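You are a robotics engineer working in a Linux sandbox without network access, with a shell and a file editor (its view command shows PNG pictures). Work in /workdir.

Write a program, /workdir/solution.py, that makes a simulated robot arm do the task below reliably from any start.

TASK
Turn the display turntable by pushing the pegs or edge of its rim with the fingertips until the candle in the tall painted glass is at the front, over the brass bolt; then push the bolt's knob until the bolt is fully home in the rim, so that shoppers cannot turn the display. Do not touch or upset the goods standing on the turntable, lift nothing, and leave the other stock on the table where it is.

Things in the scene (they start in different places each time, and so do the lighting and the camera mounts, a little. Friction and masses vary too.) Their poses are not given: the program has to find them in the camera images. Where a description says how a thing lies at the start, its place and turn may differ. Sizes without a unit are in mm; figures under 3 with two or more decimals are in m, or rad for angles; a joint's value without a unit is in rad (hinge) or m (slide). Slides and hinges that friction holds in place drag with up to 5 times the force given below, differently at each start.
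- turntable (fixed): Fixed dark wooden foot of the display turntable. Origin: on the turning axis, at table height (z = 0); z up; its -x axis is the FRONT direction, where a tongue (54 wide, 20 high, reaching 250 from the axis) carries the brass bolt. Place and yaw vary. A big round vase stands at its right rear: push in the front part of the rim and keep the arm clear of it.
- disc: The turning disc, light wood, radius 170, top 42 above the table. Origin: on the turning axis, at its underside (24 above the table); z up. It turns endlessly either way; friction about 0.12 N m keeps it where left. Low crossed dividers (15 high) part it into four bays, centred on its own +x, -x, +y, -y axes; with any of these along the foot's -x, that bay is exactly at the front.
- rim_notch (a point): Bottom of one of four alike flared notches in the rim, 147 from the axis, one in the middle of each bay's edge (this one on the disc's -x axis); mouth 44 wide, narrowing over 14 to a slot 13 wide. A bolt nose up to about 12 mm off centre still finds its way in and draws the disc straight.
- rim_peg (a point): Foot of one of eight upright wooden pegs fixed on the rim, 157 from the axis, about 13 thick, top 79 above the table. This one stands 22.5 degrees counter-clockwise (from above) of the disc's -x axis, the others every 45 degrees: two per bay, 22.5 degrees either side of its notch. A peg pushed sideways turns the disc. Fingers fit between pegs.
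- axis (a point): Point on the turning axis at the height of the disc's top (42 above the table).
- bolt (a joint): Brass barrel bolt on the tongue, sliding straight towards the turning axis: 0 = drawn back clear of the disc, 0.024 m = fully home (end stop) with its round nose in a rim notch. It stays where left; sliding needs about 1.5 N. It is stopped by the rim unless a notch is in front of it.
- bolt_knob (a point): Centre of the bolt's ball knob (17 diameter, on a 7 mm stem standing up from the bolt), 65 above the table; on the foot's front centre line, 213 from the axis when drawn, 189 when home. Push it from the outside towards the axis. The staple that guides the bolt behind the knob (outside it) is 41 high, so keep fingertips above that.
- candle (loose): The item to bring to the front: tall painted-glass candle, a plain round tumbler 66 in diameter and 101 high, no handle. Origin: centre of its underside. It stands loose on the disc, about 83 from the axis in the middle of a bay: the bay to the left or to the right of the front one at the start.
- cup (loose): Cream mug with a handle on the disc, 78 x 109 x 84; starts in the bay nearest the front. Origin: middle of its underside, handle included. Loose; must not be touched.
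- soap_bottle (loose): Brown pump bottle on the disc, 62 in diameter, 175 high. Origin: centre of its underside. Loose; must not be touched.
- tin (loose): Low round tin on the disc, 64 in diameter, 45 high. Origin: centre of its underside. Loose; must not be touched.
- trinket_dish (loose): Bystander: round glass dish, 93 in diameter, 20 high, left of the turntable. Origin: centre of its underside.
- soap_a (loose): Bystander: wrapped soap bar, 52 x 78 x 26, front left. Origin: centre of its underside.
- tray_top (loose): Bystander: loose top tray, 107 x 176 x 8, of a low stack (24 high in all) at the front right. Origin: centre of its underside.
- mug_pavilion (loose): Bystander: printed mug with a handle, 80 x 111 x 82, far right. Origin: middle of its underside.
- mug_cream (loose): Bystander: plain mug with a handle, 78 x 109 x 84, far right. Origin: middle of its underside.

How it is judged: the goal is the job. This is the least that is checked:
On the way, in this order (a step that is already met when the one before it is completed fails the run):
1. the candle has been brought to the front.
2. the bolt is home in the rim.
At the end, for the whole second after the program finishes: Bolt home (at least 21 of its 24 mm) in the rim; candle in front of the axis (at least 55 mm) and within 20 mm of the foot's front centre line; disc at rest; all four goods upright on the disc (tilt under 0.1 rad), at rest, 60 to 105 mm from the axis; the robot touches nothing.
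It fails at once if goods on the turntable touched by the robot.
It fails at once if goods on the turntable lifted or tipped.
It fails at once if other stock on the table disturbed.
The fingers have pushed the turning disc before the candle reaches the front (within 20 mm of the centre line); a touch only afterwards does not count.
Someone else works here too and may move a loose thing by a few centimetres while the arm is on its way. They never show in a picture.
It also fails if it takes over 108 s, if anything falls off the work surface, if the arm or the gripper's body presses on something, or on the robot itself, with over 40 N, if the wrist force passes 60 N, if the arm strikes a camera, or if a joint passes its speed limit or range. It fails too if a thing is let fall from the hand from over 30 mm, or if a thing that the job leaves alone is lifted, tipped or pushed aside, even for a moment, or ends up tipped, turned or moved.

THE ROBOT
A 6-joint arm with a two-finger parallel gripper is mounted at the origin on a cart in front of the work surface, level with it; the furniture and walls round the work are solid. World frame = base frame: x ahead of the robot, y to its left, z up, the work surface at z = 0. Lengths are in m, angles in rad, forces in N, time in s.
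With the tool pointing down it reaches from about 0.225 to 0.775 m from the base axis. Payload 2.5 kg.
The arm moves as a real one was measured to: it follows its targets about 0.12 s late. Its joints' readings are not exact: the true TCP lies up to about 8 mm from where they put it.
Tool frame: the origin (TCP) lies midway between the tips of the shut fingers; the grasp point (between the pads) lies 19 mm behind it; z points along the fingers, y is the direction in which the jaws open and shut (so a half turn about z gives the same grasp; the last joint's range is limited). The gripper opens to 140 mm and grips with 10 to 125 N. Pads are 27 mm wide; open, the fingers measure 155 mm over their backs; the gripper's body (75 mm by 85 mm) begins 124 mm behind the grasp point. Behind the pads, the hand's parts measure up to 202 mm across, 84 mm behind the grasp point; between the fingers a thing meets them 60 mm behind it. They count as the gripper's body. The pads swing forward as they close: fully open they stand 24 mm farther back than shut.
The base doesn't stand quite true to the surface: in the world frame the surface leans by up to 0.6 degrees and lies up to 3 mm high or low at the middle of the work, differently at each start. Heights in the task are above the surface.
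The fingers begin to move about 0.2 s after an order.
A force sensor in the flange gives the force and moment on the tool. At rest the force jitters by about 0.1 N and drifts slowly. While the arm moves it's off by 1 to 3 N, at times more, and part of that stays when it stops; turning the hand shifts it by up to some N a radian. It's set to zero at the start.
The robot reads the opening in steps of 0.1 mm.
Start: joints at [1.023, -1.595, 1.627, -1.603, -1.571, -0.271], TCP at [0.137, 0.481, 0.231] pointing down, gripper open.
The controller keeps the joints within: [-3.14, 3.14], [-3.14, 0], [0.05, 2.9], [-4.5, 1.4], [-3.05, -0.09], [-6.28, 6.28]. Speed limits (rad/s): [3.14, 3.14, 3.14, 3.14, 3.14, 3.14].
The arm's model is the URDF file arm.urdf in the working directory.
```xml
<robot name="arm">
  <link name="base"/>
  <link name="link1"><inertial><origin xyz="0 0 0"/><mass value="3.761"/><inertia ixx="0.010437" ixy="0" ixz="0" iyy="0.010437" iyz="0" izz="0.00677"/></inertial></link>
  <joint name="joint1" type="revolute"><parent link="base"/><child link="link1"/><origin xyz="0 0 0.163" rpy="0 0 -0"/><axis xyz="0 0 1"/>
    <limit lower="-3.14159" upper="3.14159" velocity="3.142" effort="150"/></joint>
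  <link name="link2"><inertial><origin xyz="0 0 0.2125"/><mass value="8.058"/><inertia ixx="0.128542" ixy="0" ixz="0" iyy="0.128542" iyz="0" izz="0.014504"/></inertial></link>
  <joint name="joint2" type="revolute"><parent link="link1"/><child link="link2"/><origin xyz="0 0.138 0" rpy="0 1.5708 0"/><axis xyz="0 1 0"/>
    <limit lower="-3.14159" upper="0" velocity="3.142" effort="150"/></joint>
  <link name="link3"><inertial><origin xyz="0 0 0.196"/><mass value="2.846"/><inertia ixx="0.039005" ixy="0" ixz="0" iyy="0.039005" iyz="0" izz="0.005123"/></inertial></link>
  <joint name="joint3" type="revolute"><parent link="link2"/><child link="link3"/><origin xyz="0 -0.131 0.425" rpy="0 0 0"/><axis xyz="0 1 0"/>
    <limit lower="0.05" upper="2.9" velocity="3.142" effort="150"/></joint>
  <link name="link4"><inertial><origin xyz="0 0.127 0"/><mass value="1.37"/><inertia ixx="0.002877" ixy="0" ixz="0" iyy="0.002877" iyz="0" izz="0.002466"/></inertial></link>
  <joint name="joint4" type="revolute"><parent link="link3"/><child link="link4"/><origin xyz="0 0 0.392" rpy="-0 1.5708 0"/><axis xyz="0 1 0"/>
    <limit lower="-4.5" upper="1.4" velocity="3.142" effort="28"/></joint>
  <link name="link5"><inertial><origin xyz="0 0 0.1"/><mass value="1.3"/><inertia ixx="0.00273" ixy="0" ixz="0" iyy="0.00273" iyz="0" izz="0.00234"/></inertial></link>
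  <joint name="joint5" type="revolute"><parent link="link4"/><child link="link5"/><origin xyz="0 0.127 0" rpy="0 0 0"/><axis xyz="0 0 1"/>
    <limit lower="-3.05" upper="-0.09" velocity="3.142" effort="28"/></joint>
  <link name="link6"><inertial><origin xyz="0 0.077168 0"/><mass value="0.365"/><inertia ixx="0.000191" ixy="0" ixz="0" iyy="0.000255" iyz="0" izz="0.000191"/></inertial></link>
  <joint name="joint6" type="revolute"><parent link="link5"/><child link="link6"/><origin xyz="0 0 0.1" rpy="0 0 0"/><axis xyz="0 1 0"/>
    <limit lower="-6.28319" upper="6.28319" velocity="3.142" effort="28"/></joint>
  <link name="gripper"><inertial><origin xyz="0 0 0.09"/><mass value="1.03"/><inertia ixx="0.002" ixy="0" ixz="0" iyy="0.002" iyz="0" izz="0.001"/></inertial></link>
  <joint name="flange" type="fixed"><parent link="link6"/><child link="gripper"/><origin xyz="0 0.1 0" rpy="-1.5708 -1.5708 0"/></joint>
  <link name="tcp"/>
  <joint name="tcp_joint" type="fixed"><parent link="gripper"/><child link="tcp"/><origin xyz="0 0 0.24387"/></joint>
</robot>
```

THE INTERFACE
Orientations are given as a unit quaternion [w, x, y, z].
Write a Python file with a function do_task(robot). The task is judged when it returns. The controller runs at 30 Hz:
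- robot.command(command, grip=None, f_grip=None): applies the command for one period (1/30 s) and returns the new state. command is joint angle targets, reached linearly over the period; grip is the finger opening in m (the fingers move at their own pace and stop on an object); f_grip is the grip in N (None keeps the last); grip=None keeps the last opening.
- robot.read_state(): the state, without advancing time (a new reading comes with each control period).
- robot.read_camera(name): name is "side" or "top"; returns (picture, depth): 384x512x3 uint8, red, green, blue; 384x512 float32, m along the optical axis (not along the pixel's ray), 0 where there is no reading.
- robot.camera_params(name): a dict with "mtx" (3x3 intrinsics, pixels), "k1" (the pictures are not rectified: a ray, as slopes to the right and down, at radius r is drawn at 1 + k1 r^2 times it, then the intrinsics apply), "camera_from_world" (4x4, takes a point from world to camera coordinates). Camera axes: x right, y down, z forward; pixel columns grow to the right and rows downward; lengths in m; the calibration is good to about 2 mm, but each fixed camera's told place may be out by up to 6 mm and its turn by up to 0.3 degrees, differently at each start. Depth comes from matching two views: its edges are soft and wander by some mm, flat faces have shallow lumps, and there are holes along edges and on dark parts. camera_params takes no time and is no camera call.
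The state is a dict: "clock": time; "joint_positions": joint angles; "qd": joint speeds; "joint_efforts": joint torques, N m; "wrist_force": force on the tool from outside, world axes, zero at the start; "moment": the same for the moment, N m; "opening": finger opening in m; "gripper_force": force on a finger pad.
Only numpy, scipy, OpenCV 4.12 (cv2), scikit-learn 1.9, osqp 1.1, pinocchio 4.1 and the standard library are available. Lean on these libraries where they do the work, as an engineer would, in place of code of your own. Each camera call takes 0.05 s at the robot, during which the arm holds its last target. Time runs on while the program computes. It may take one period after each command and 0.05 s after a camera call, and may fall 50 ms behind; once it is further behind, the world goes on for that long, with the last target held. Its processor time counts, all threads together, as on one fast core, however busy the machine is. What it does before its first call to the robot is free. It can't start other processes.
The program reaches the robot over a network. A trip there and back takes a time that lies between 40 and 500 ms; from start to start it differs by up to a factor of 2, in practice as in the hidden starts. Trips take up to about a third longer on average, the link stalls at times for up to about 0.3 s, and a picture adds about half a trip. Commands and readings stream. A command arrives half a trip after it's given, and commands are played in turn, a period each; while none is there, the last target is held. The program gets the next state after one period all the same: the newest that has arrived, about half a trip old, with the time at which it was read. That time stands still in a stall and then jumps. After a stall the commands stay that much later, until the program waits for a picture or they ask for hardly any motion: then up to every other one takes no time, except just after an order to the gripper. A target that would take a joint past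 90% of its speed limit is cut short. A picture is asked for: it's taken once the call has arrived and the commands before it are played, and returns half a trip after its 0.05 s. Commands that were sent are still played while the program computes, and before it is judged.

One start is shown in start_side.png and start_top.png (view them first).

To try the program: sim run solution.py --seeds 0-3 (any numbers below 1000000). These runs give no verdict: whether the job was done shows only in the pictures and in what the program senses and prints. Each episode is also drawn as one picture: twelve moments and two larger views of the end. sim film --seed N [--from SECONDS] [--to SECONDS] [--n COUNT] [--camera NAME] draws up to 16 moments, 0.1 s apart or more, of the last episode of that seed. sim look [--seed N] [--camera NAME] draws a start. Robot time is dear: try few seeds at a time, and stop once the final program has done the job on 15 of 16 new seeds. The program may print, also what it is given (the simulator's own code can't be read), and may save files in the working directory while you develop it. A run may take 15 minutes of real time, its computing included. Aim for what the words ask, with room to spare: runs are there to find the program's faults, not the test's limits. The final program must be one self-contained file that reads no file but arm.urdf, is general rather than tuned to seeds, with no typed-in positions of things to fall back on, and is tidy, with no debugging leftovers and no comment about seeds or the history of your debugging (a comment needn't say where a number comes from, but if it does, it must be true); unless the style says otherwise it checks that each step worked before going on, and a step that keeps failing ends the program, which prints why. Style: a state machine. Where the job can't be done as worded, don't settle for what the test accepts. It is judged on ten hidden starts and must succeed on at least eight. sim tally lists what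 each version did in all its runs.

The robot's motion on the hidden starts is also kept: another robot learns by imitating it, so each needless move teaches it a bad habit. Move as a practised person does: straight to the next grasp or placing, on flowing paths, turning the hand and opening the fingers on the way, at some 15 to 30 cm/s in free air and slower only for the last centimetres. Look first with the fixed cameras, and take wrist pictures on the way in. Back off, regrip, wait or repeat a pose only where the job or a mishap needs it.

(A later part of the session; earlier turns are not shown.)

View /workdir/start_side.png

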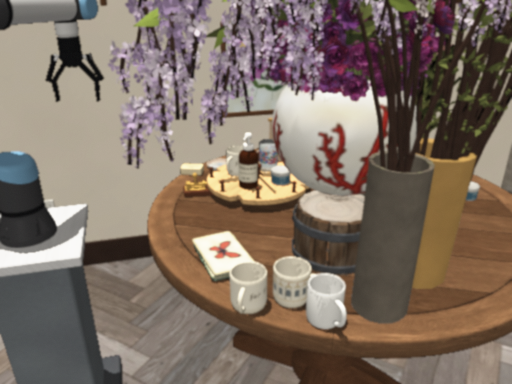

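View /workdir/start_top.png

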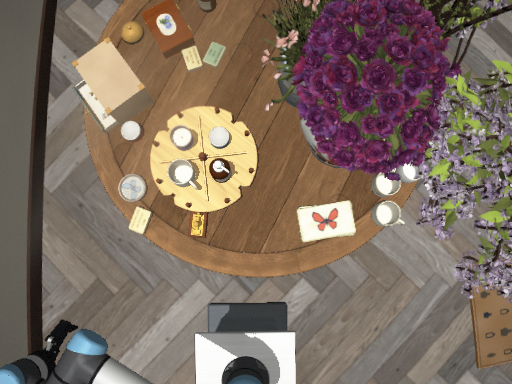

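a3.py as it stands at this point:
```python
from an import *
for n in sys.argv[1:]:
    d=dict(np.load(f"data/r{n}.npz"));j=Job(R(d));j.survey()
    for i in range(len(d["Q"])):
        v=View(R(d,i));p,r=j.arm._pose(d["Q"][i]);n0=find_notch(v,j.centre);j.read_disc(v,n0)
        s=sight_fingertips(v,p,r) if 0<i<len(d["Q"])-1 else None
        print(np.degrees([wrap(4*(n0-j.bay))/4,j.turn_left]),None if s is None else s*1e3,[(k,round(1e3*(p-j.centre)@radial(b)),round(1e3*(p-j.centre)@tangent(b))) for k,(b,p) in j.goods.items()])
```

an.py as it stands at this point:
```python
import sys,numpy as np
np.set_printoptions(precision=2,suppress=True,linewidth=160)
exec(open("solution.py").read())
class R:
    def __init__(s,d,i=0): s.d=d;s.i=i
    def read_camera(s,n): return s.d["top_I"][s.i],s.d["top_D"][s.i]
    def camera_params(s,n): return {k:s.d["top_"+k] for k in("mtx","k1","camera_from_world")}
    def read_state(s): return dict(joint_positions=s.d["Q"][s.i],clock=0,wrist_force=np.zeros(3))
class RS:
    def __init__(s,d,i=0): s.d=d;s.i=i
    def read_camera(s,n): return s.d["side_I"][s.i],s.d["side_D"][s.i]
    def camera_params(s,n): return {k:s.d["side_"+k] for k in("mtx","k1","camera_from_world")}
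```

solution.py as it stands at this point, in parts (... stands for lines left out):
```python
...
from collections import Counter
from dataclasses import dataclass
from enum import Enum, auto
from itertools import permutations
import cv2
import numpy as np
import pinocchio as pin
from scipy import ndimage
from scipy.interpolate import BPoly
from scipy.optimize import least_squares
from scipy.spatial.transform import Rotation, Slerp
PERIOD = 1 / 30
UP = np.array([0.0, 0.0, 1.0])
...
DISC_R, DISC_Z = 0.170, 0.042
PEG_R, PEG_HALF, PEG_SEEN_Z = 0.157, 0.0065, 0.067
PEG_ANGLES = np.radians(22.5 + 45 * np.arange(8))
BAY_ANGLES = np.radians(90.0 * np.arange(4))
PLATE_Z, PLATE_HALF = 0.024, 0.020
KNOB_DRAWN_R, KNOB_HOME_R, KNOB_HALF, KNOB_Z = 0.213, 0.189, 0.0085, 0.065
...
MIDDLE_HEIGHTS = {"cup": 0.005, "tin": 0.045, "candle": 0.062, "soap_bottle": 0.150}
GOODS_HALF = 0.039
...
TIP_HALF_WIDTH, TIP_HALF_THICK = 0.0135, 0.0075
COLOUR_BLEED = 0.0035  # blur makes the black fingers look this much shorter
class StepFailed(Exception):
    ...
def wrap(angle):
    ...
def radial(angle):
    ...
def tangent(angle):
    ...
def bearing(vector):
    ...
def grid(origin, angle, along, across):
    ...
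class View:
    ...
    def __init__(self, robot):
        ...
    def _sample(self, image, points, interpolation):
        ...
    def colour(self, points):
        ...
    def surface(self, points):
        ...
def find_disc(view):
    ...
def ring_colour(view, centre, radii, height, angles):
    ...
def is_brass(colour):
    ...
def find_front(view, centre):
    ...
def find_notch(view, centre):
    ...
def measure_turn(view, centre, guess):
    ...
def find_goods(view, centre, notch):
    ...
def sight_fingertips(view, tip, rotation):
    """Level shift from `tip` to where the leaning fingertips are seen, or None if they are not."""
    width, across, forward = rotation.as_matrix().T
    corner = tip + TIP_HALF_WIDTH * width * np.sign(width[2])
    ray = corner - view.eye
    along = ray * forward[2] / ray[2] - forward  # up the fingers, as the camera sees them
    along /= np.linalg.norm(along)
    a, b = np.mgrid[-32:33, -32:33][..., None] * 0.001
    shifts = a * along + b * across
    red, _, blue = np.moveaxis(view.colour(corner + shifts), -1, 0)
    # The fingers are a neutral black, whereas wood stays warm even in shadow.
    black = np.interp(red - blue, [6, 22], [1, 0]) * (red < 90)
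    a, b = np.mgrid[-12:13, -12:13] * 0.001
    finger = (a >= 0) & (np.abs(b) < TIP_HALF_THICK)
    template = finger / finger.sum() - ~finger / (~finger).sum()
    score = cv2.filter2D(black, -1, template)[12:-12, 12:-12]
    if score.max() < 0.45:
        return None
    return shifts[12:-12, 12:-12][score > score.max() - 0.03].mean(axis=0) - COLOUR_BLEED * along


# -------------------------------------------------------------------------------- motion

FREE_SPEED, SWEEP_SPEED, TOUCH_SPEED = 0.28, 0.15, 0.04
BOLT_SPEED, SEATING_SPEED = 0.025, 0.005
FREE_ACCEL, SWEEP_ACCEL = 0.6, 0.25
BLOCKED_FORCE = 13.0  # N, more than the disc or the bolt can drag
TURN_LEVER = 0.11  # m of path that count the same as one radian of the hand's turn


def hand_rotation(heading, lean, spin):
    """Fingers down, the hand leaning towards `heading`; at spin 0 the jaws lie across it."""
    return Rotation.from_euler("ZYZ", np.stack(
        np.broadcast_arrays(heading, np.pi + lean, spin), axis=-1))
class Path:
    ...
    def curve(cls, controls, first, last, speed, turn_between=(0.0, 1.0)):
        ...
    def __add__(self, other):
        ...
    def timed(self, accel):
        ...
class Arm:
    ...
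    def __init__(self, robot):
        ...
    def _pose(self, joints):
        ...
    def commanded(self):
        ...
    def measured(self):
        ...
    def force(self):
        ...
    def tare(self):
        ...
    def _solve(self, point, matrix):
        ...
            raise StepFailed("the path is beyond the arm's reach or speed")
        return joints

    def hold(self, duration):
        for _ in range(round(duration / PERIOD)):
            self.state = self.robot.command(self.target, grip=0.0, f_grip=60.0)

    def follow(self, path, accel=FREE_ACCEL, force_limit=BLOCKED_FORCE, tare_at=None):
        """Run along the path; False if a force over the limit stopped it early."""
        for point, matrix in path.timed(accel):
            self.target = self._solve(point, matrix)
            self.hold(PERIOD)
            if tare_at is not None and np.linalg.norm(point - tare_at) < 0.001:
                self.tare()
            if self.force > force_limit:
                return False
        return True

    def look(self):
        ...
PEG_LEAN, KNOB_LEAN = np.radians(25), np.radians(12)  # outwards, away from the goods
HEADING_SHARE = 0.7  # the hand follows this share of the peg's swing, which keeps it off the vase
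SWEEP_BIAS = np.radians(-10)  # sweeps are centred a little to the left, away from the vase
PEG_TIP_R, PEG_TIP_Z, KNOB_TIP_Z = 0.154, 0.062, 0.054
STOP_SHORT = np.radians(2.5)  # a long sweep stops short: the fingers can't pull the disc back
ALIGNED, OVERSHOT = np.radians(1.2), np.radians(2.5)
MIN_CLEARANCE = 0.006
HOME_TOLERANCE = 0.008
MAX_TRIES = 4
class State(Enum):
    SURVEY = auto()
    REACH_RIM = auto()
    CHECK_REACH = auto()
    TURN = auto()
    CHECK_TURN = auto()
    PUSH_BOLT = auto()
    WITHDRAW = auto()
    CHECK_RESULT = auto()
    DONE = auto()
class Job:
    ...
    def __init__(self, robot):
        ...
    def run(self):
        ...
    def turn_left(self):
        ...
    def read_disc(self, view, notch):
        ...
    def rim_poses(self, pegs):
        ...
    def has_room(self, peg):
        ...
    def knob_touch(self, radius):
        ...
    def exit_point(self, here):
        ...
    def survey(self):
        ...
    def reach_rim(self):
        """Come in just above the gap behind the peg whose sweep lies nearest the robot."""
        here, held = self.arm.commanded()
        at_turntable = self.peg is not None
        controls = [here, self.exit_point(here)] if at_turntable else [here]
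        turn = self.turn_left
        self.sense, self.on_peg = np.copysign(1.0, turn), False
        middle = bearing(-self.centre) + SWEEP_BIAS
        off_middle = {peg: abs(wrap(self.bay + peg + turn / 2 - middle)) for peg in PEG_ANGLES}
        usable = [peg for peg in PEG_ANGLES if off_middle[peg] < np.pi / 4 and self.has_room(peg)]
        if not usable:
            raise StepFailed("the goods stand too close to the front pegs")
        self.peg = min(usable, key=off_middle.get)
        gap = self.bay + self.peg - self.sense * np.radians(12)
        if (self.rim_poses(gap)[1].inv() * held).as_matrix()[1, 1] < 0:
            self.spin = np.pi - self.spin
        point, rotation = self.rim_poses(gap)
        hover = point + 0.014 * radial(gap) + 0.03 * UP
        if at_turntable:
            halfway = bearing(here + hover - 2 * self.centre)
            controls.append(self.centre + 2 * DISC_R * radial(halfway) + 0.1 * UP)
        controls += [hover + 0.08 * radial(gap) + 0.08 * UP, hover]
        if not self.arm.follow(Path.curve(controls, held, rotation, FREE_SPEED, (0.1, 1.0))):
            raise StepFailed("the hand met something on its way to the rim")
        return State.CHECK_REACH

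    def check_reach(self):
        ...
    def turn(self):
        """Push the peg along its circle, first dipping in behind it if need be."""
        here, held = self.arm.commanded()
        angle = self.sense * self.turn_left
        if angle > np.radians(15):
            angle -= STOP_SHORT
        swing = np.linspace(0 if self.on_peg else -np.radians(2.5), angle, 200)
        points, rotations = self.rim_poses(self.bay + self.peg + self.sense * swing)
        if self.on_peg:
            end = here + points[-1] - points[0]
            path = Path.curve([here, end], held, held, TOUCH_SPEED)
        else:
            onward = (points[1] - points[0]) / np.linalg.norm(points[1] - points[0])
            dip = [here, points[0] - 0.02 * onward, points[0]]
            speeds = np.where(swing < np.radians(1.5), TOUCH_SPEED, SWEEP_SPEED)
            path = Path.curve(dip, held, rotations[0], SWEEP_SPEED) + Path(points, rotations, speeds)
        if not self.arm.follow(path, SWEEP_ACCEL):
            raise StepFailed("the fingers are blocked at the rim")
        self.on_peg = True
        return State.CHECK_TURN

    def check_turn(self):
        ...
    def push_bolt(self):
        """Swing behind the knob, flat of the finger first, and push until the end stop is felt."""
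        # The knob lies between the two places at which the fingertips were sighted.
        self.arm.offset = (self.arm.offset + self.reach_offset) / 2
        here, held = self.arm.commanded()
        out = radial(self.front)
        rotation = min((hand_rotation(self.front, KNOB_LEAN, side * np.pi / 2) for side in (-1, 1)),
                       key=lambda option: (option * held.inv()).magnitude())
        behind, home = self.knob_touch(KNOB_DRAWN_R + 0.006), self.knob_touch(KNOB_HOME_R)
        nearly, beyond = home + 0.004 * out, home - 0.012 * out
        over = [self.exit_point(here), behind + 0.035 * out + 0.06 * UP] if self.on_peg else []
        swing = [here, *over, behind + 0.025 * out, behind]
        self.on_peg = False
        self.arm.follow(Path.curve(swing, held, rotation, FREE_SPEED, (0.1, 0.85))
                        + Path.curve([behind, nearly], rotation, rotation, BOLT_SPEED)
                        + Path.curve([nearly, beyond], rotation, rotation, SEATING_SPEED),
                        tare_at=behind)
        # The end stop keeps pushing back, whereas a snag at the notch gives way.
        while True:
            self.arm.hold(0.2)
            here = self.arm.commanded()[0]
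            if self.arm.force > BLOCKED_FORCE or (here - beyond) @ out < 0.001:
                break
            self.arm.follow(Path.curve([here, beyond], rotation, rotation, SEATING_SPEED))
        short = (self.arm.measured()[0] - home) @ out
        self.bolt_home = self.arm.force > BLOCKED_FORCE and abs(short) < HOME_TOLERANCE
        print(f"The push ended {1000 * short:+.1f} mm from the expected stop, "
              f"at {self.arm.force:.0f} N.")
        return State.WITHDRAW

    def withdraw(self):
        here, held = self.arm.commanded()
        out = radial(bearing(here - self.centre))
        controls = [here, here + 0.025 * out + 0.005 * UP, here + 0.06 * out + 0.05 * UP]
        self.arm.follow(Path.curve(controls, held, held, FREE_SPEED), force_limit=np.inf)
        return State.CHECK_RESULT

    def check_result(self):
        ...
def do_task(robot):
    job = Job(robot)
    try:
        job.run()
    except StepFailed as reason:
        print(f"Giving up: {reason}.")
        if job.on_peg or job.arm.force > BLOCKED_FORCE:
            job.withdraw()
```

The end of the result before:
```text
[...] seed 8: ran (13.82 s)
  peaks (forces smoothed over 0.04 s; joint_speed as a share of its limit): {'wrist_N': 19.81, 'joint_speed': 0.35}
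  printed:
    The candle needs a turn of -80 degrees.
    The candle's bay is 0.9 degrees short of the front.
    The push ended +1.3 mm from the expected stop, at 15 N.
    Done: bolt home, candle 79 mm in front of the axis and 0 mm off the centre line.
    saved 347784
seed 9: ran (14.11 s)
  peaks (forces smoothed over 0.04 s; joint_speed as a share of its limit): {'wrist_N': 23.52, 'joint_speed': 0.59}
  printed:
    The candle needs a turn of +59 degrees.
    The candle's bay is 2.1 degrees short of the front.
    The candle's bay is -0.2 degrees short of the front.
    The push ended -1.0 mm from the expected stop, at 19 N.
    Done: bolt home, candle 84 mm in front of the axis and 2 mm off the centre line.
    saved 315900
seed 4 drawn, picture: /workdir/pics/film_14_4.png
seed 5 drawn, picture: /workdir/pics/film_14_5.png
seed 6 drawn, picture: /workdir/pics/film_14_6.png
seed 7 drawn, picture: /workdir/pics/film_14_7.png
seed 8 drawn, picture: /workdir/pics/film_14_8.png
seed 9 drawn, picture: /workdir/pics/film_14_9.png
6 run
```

```bash
cd /workdir; N=$(grep saved o.txt | awk '{print $2}'); python3 a3.py $N; cat > a4.py <<'E'
from an import *
rows=[]
for n in sys.argv[1:]:
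    d=dict(np.load(f"data/r{n}.npz"));j=Job(R(d));j.survey();row=[]
    for i in(1,2):
        v=View(R(d,i));p,r=j.arm._pose(d["Q"][i]);h=bearing(-r.as_matrix()[:,2])
        sp=np.arange(-150,150)*.0004
        im=v.colour(grid(p,h,sp,sp)).astype(np.uint8)[...,::-1].copy();s=sight_fingertips(v,p,r)
        if s is not None: cv2.drawMarker(im,(int(150+s@tangent(h)/.0004),int(150+(s@radial(h)-.0122)/.0004)),(0,255,0))
        row.append(im)
    o=radial(j.front);a=.27-np.arange(300)*.0004;z=.12-np.arange(300)*.0004
    P=j.centre-.042*UP+a[None,:,None]*o+z[:,None,None]*UP;K=[]
    for i,r0 in((1,.213),(0,.189)):
        c=View(RS(d,i)).colour(P);y=c[...,1]-c[...,2]*.7
        g=ndimage.gaussian_filter(y,10)-ndimage.gaussian_filter(y,20)
        g*=(abs(a-r0)<.014)[None]&(abs(z-.065)<.013)[:,None];k=np.unravel_index(g.argmax(),g.shape);K.append(a[k[1]])
        im=c.astype(np.uint8)[...,::-1].copy();cv2.drawMarker(im,(int(k[1]),int(k[0])),(255,0,0));row.append(im)
    L=d["log"];F=np.linalg.norm(L[:,13:16],axis=1)
    print("knob travel",(K[0]-K[1])*1e3,"turn force",F[L[:,0]<d["T"][-2]].max(),"vmax",abs(np.diff(L[:,1:7],axis=0)).max(0)*30)
    rows.append(np.vstack(row))
cv2.imwrite("a.png",np.hstack(rows))
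E
python3 a4.py $N | grep knob
```

View /workdir/a.png

```text
The candle needs a turn of +114 degrees.
[  0.04 114.34] None [('cup', 81, -14), ('tin', 83, 4), ('candle', 88, -3), ('soap_bottle', 84, 1)]
[  0.26 114.56] [-3.85  1.55  0.  ] [('cup', 82, -22), ('tin', 84, 2), ('candle', 90, -3), ('soap_bottle', 83, 1)]
[-0.37  1.93] [-4.77 -1.59  0.  ] [('cup', 75, -5), ('tin', 89, 3), ('candle', 85, -7), ('soap_bottle', 77, -1)]
[ 0.57 -0.13] [-4.74 -2.45  0.  ] [('cup', 71, -3), ('tin', 90, 3), ('candle', 85, -5), ('soap_bottle', 78, 3)]
[ 0.53 -0.17] None [('cup', 75, -7), ('tin', 90, 0), ('candle', 87, -3), ('soap_bottle', 77, 3)]
The candle needs a turn of -56 degrees.
[ -0.68 -56.32] None [('cup', 75, -21), ('tin', 82, 1), ('candle', 78, 0), ('soap_bottle', 75, -1)]
[ -0.68 -56.32] [ 0.09 -2.91 -0.  ] [('cup', 81, -21), ('tin', 82, 2), ('candle', 80, 1), ('soap_bottle', 79, -3)]
[ 0.33 -2.31] [ 2.79 -2.77  0.  ] [('cup', 87, -20), ('tin', 80, -2), ('candle', 79, 0), ('soap_bottle', 81, -11)]
[-0.45 -0.09] [ 2.77 -2.8   0.  ] [('cup', 83, -14), ('tin', 81, -2), ('candle', 77, 0), ('soap_bottle', 85, -7)]
[-0.42 -0.06] None [('cup', 92, -17), ('tin', 80, 1), ('candle', 79, 1), ('soap_bottle', 82, -12)]
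The candle needs a turn of -77 degrees.
[ -0.2  -77.33] None [('cup', 80, -15), ('tin', 80, -3), ('candle', 83, -2), ('soap_bottle', 82, -3)]
[ -0.2  -77.34] None [('cup', 82, -19), ('tin', 83, -5), ('candle', 82, -1), ('soap_bottle', 81, -3)]
[ 0.41 -3.73] None [('cup', 93, -5), ('tin', 84, -7), ('candle', 76, -5), ('soap_bottle', 81, -6)]
[0.23 0.1 ] None [('cup', 92, -6), ('tin', 82, -7), ('candle', 79, -4), ('soap_bottle', 79, -10)]
[ 0.07 -0.07] None [('cup', 87, -4), ('tin', 85, -6), ('candle', 75, -6), ('soap_bottle', 82, -7)]
The candle needs a turn of +66 degrees.
[ 0.43 66.16] None [('cup', 72, -11), ('tin', 82, 6), ('candle', 87, 2), ('soap_bottle', 87, 2)]
[ 0.46 66.19] [ 3.53  0.38 -0.  ] [('cup', 70, -5), ('tin', 82, 3), ('candle', 90, 1), ('soap_bottle', 80, 0)]
[0.72 2.45] [ 5.54 -2.   -0.  ] [('cup', 72, 1), ('tin', 78, -3), ('candle', 81, -4), ('soap_bottle', 85, 4)]
[ 0.1  -0.17] [ 6.41 -2.36 -0.  ] [('cup', 76, -7), ('tin', 81, 0), ('candle', 82, -5), ('soap_bottle', 82, -2)]
[-0.31 -0.58] None [('cup', 73, -10), ('tin', 81, 1), ('candle', 79, -4), ('soap_bottle', 82, -1)]
The candle needs a turn of -80 degrees.
[ -0.34 -80.48] None [('cup', 76, -9), ('tin', 78, -7), ('candle', 83, 6), ('soap_bottle', 82, 9)]
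[ -0.1  -80.24] [-0.58 -6.35 -0.  ] [('cup', 79, -2), ('tin', 78, -2), ('candle', 82, 4), ('soap_bottle', 81, 8)]
[ 0.21 -0.93] [ 2.4  -3.81  0.  ] [('cup', 87, -24), ('tin', 80, 0), ('candle', 79, 3), ('soap_bottle', 79, 0)]
[-0.25 -0.39] None [('cup', 83, -15), ('tin', 82, 3), ('candle', 79, 0), ('soap_bottle', 78, 2)]
The candle needs a turn of +59 degrees.
[-0.68 58.68] None [('cup', 82, -7), ('tin', 84, 3), ('candle', 86, -5), ('soap_bottle', 87, -12)]
[-0.69 58.68] [11.01  1.89 -0.  ] [('cup', 75, -6), ('tin', 83, 3), ('candle', 88, -5), ('soap_bottle', 87, -5)]
[-0.24  2.12] [10.42 -0.94 -0.  ] [('cup', 78, 7), ('tin', 81, 8), ('candle', 87, -3), ('soap_bottle', 85, -1)]
[-0.53 -0.17] [10.56 -1.05 -0.  ] [('cup', 82, 3), ('tin', 82, 5), ('candle', 85, -5), ('soap_bottle', 83, 0)]
[ 0.22 -0.41] None [('cup', 85, -5), ('tin', 82, 6), ('candle', 84, -3), ('soap_bottle', 81, -1)]
knob travel 21.59999999999998 turn force 5.486862425192805 vmax [1.   0.56 0.59 0.74 0.75 1.13]
knob travel 23.60000000000001 turn force 6.099242685981682 vmax [0.81 0.58 0.4  0.75 0.49 2.03]
knob travel 21.59999999999998 turn force 5.840728705580614 vmax [0.77 0.63 0.42 0.7  0.51 1.98]
knob travel 21.60000000000001 turn force 4.853785448530672 vmax [0.59 0.59 0.53 0.83 0.5  1.8 ]
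knob travel 23.2 turn force 6.594664751613237 vmax [1.   0.68 0.51 0.84 0.71 1.1 ]
knob travel 23.2 turn force 5.9203979761529295 vmax [0.62 0.67 0.43 1.04 0.51 1.92]
```

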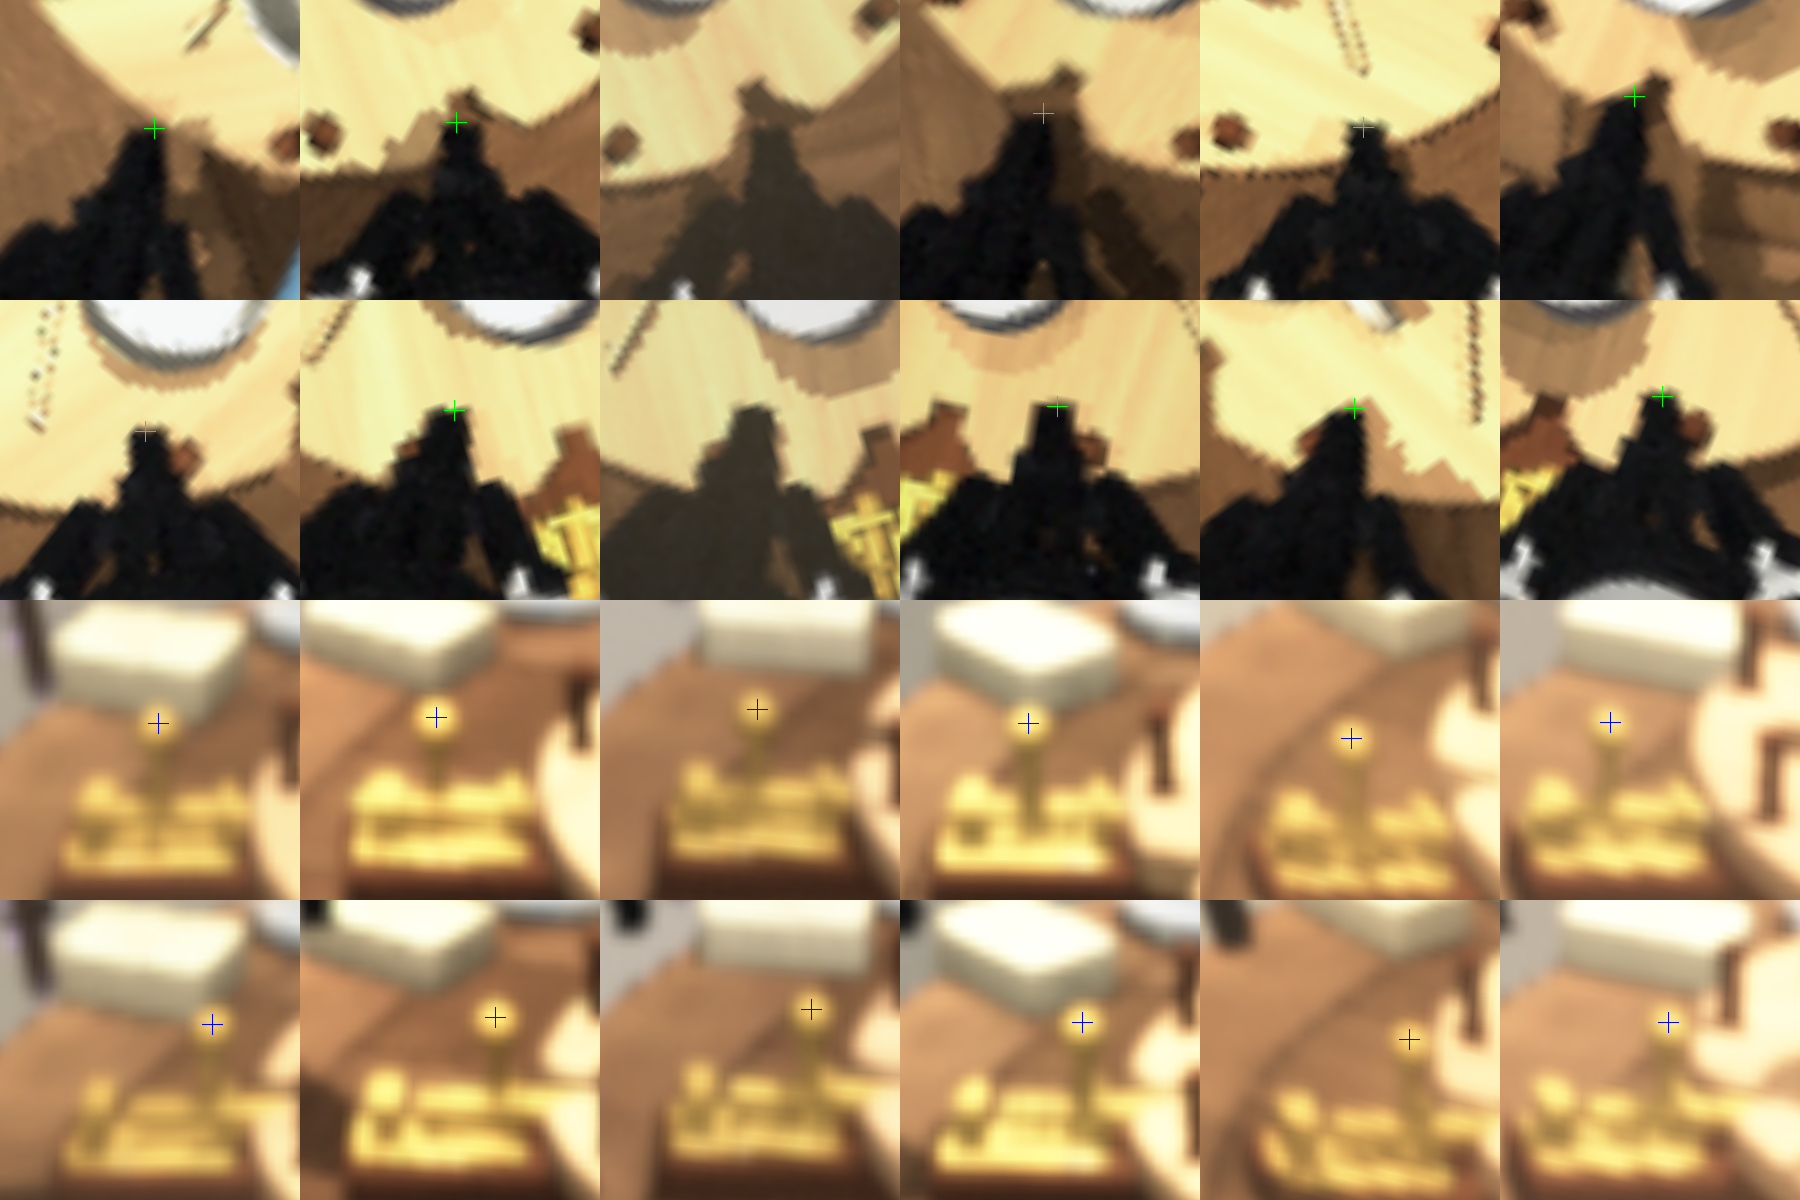

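```bash
cd /workdir; N=$(grep saved o.txt | awk '{print $2}'); cat > a5.py <<'E'
from an import *
for n in sys.argv[1:]:
    d=dict(np.load(f"data/r{n}.npz"));j=Job(R(d));j.survey()
    o=radial(j.front);a=.27-np.arange(300)*.0004;z=.12-np.arange(300)*.0004
    P=j.centre-.042*UP+a[None,:,None]*o+z[:,None,None]*UP
    c0,c1=[View(RS(d,i)).colour(P) for i in(1,0)];D=c1-c0;y=D[...,1]-D[...,2]*.7;K=[]
    for sg,r0 in((-1,.213),(1,.189)):
        g=ndimage.gaussian_filter(sg*y,6)*((abs(a-r0)<.02)[None]&(abs(z-.067)<.016)[:,None]);m=g>.55*g.max()
        K.append(a[np.nonzero(m)[1]].mean())
    print("travel",round((K[0]-K[1])*1e3,1),np.percentile(d["top_I"][0].reshape(-1,3),.3,axis=0))
    L=d["log"];L=L[L[:,0]>d["T"][-2]+1];r=np.array([(j.arm._pose(l[7:13])[0]-j.centre)@o*1e3 for l in L]);k=(L[:,13:16]@o).argmax();s=r[:k].argmax()
    print(" ".join(f"{x-r[k]:.1f}:{f:.1f}" for x,f in zip(r[s:k:2],(L[:,13:16]@o)[s:k:2])))
d=np.load("data/r661511.npz");cv2.imwrite("a.png",np.hstack([d["top_I"][0],d["top_I"][2]])[...,::-1])
E
python3 a5.py $N | grep -v candle
```

View /workdir/a.png

```text
travel 22.0 [13. 10.  8.]
40.8:-1.8 40.3:-2.1 36.9:-3.4 33.3:-3.1 31.1:-3.3 28.3:-2.5 26.9:-2.8 25.2:-2.4 24.3:-2.3 21.7:1.6 20.0:1.2 18.8:1.3 17.1:1.7 15.3:1.9 13.4:1.9 12.6:2.2 10.5:1.2 8.7:1.3 7.0:1.7 5.4:1.0 4.5:1.1 3.9:1.1 3.4:1.3 3.1:0.8 2.7:1.0 2.4:0.9 2.0:1.2 1.7:1.3 1.4:3.4 1.4:3.7 1.1:7.3 0.8:9.3 0.7:11.5 0.5:12.4 0.4:13.7 0.2:16.4 0.1:17.5 0.0:18.5
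travel 23.9 [12.  8.  6.]
44.7:-0.5 43.6:-1.3 41.9:-0.7 38.9:-1.1 34.9:-1.6 32.4:-1.4 29.4:-0.7 27.7:-0.3 25.8:2.9 24.7:5.2 23.0:4.9 21.4:4.8 19.9:4.6 17.8:4.8 16.6:5.3 14.9:4.8 12.9:5.1 11.4:5.0 9.5:5.0 8.9:4.8 6.4:4.5 5.1:4.9 4.4:5.4 4.0:4.7 3.6:4.9 3.4:4.6 2.9:5.0 2.6:4.5 2.2:4.6 2.0:4.6 1.7:4.8 1.4:6.9 1.3:8.0 1.0:10.5 0.9:12.0 0.7:14.5 0.5:15.7 0.3:17.7 0.1:20.4
travel 21.7 [12.  8.  7.]
41.7:1.4 41.4:0.9 41.3:1.1 36.8:1.7 33.8:1.5 30.1:1.5 27.4:1.1 25.3:1.9 23.6:6.8 22.4:7.3 21.8:6.8 19.1:6.0 17.3:6.1 15.6:6.5 13.9:6.5 12.5:6.5 10.6:6.2 9.0:6.4 7.3:6.2 5.6:5.7 4.8:5.9 2.5:6.1 1.6:7.4 1.2:10.3 1.0:13.3 0.8:15.0 0.6:16.8 0.5:17.9 0.4:18.4 0.4:18.4 0.0:22.3 0.0:22.5
travel 23.9 [9. 7. 5.]
44.0:2.9 43.3:2.7 41.4:2.9 38.0:3.4 33.5:2.8 30.7:2.9 28.4:3.1 26.7:3.6 24.5:3.6 23.3:7.0 21.6:6.2 19.9:6.2 18.3:6.0 16.6:6.5 14.9:6.3 13.5:6.2 12.5:5.8 10.0:5.9 8.1:5.6 6.6:6.4 5.2:5.7 3.8:6.1 3.3:5.8 3.0:6.2 2.4:6.4 2.1:6.3 1.8:6.2 1.6:8.4 1.4:9.8 1.2:11.9 1.0:13.8 0.8:14.9 0.6:16.3 0.4:18.6 0.3:19.5 0.2:20.8 0.0:22.4 0.0:23.0
travel 23.9 [13. 10.  7.]
40.2:-4.1 38.9:-3.7 35.9:-3.5 32.4:-3.2 29.9:-3.2 28.0:-3.5 26.2:-3.4 24.7:4.0 23.3:4.1 22.0:3.6 19.9:3.4 17.8:3.5 16.4:2.7 14.7:3.0 13.1:2.9 11.4:3.4 9.6:3.7 8.3:3.7 6.4:3.6 4.8:2.7 4.0:3.1 3.3:3.1 2.9:3.3 2.5:2.9 2.2:3.5 1.9:3.0 1.5:3.5 1.2:3.4 0.9:5.7 0.8:6.6 0.6:9.3 0.5:9.8 0.4:9.7 0.4:9.7 0.0:13.6 0.0:13.8
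travel 24.1 [15. 11.  8.]
46.1:4.5 45.4:4.9 43.9:4.8 42.2:4.5 35.4:3.6 32.6:3.6 30.6:3.9 28.2:4.3 26.7:4.9 25.1:7.7 23.5:7.1 22.3:7.1 20.4:7.7 19.0:7.0 17.1:7.0 15.7:7.4 13.6:7.9 12.2:7.2 10.5:7.4 9.3:7.9 7.1:6.7 6.2:6.8 5.5:7.0 4.9:7.3 4.4:7.1 4.2:7.0 3.8:7.0 3.5:7.0 3.1:7.0 2.9:6.8 2.4:7.2 2.1:7.1 1.8:8.2 1.6:10.1 1.4:11.5 1.2:13.0 1.0:15.8 0.9:16.3 0.7:18.7 0.6:19.0 0.2:22.3 0.1:24.1 0.0:25.1
```

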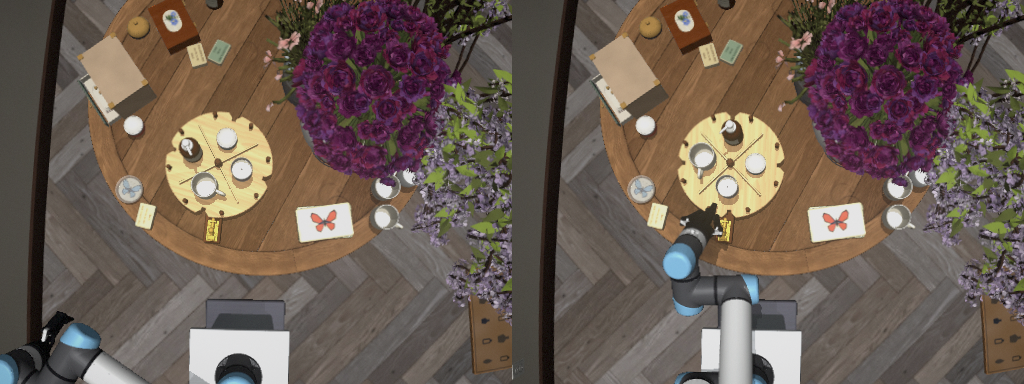

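```bash
cd /workdir; python3 - <<'E'
s=open("solution.py").read()
def rep(a,b):
    global s
    assert a in s,a
    s=s.replace(a,b)
rep('''    red, _, blue = np.moveaxis(view.colour(corner + shifts), -1, 0)
''','''    colour = view.colour(corner + shifts)
    colour -= colour[colour[..., 0] <= np.percentile(colour[..., 0], 10)].mean(axis=0)  # glare
    red, _, blue = np.moveaxis(colour, -1, 0)
''')
rep("[6, 22], [1, 0]) * (red < 90)","[7, 22], [1, 0]) * (red < 75)")
i=s.index("    def follow(");k=s.index("    def look(")
s=s[:i]+'''    def _step(self, point, matrix):
        self.target = self._solve(point, matrix)
        self.hold(PERIOD)

    def follow(self, path, accel=FREE_ACCEL, guarded=True):
        for point, matrix in path.timed(accel):
            self._step(point, matrix)
            if guarded and self.force > BLOCKED_FORCE:
                raise StepFailed("something blocks the hand")

    def press(self, path, feel_from=None):
        """Follow the path until it meets a stop; the sensor is zeroed on passing `feel_from`."""
        feeling = feel_from is None
        for point, matrix in path.timed(FREE_ACCEL):
            self._step(point, matrix)
            if feeling:
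                if self.force > SEATED_FORCE:
                    return
            elif self.force > BLOCKED_FORCE:
                raise StepFailed("something blocks the hand")
            elif np.linalg.norm(point - feel_from) < 0.001:
                feeling = True
                self.tare()

'''+s[k:]
rep("BLOCKED_FORCE = 13.0  # N, more than the disc or the bolt can drag","BLOCKED_FORCE = 20.0  # N\nSEATED_FORCE = 13.0  # N, more than the bolt can drag")
rep("TURN_LEVER = 0.11","TURN_LEVER = 0.14")
rep('''        if not self.arm.follow(Path.curve(controls, held, rotation, FREE_SPEED, (0.1, 1.0))):
            raise StepFailed("the hand met something on its way to the rim")
''','''        self.arm.follow(Path.curve(controls, held, rotation, FREE_SPEED, (0.1, 1.0)))
''')
rep('''        if not self.arm.follow(path, SWEEP_ACCEL):
            raise StepFailed("the fingers are blocked at the rim")
''','''        self.arm.follow(path, SWEEP_ACCEL)
''')
i=s.index("        self.arm.follow(Path.curve(swing");k=s.index("        # The end stop keeps")
s=s[:i]+'''        self.arm.press(Path.curve(swing, held, rotation, FREE_SPEED, (0.1, 0.85))
                       + Path.curve([behind, nearly], rotation, rotation, BOLT_SPEED)
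                       + Path.curve([nearly, beyond], rotation, rotation, SEATING_SPEED),
                       feel_from=behind)
'''+s[k:]
rep("self.arm.follow(Path.curve([here, beyond]","self.arm.press(Path.curve([here, beyond]")
rep("force_limit=np.inf","guarded=False")
rep("job.arm.force > BLOCKED_FORCE","job.arm.force > SEATED_FORCE")
rep("self.arm.force > BLOCKED_FORCE","self.arm.force > SEATED_FORCE")
open("solution.py","w").write(s)
E
cat > stress.py <<'E'
from an import *
import glob
rng=np.random.default_rng(0);E=[];bad=Counter()
def per(d,j):
    v=View(R(d,0));c=j.centre=find_disc(v);f=find_front(v,c);b=[];s=[]
    for i in range(len(d["Q"])):
        v=View(R(d,i));j.read_disc(v,find_notch(v,c));b.append(j.bay)
        if 0<i<len(d["Q"])-1:
            x=sight_fingertips(v,*j.arm._pose(d["Q"][i]))
            if x is None: raise StepFailed("tip")
            s.append(x)
    return c,f,np.array(b),np.array(s)
for fn in sorted(glob.glob("data/r*.npz")):
    d=dict(np.load(fn));j=Job(R(d));r0=per(d,j);print(fn,r0[3][:2,:2].ravel()*1e3)
    for t in range(25):
        u,w=np.meshgrid(np.arange(512),np.arange(384))
        al=rng.uniform(.15,.45)*(.4 if "6615" in fn else 1)*np.exp(-((u-rng.uniform(170,280))**2+(w-rng.uniform(140,260))**2)/2/rng.uniform(30,80)**2)[...,None]
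        g=rng.uniform(.6,1.2)*rng.uniform(.92,1.08,3)
        e=dict(d);e["top_I"]=[np.clip(((1-al)*I+al*cv2.blur(I,(81,81)))*g+rng.normal(0,2,I.shape),0,255).astype(np.uint8) for I in d["top_I"]]
        try: r=per(e,j)
        except StepFailed as x: bad[str(x)]+=1;print(x,al.max(),g);continue
        E.append([np.linalg.norm(r[0]-r0[0])*1e3,np.degrees(abs(r[1]-r0[1])),np.degrees(abs(wrap(r[2]-r0[2]))).max(),abs(r[3]-r0[3]).max()*1e3])
print(np.percentile(E,[50,95,100],axis=0),bad)
E
python3 stress.py
```

```text
data/r226372.npz [ 7.18 -1.87  6.4   0.47]
the brass bolt is not in view 0.4466178635870723 [1.2  1.14 1.26]
the brass bolt is not in view 0.4135407961614111 [1.1  1.07 1.16]
the brass bolt is not in view 0.19223013880610243 [0.84 0.85 0.94]
the brass bolt is not in view 0.3762190089522338 [0.67 0.64 0.74]
data/r305963.npz [-3.85  1.8  -4.65 -1.44]
the brass bolt is not in view 0.37997049430385754 [1.07 1.   1.07]
the brass bolt is not in view 0.40139651964596895 [1.1  1.14 1.19]
the brass bolt is not in view 0.2858912675582168 [0.97 0.89 1.  ]
data/r315900.npz [10.43  2.08 10.32 -0.86]
data/r325372.npz [ 0.09 -2.91  2.79 -2.77]
the brass bolt is not in view 0.34852649609954733 [1.03 0.95 1.05]
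data/r347784.npz [-0.58 -6.35  2.4  -3.81]
the brass bolt is not in view 0.3099812705591882 [0.59 0.59 0.63]
data/r350227.npz [ 1.52 -5.14  1.8  -8.43]
the brass bolt is not in view 0.1743113292834717 [0.84 0.83 0.94]
the brass bolt is not in view 0.3365347839876159 [0.93 0.98 1.08]
the brass bolt is not in view 0.3452612139121834 [0.67 0.58 0.63]
the brass bolt is not in view 0.1852611828887317 [1.11 0.97 1.13]
the brass bolt is not in view 0.39418650356066504 [0.91 0.92 0.97]
the brass bolt is not in view 0.4436965998851497 [1.23 1.11 1.25]
the brass bolt is not in view 0.4453355987029943 [0.7  0.66 0.75]
data/r557812.npz [ 3.53  0.38  5.29 -1.99]
the brass bolt is not in view 0.3950327641960179 [0.83 0.83 0.91]
the brass bolt is not in view 0.4023093315631175 [1.   0.88 0.94]
the brass bolt is not in view 0.4009066249769838 [1.1  1.11 1.27]
the brass bolt is not in view 0.3819472917533831 [1.19 1.09 1.24]
data/r661511.npz [ 3.17 -5.13  4.86 -5.87]
the brass bolt is not in view 0.08373552492867732 [1.22 1.05 1.18]
the brass bolt is not in view 0.10546813959638816 [1.08 1.01 1.18]
the brass bolt is not in view 0.12795454729978087 [1.09 1.   1.1 ]
[[0.04 0.03 0.19 0.66]
 [0.18 0.07 0.38 1.69]
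 [0.37 0.14 1.34 2.7 ]] Counter({'the brass bolt is not in view': 23})
```

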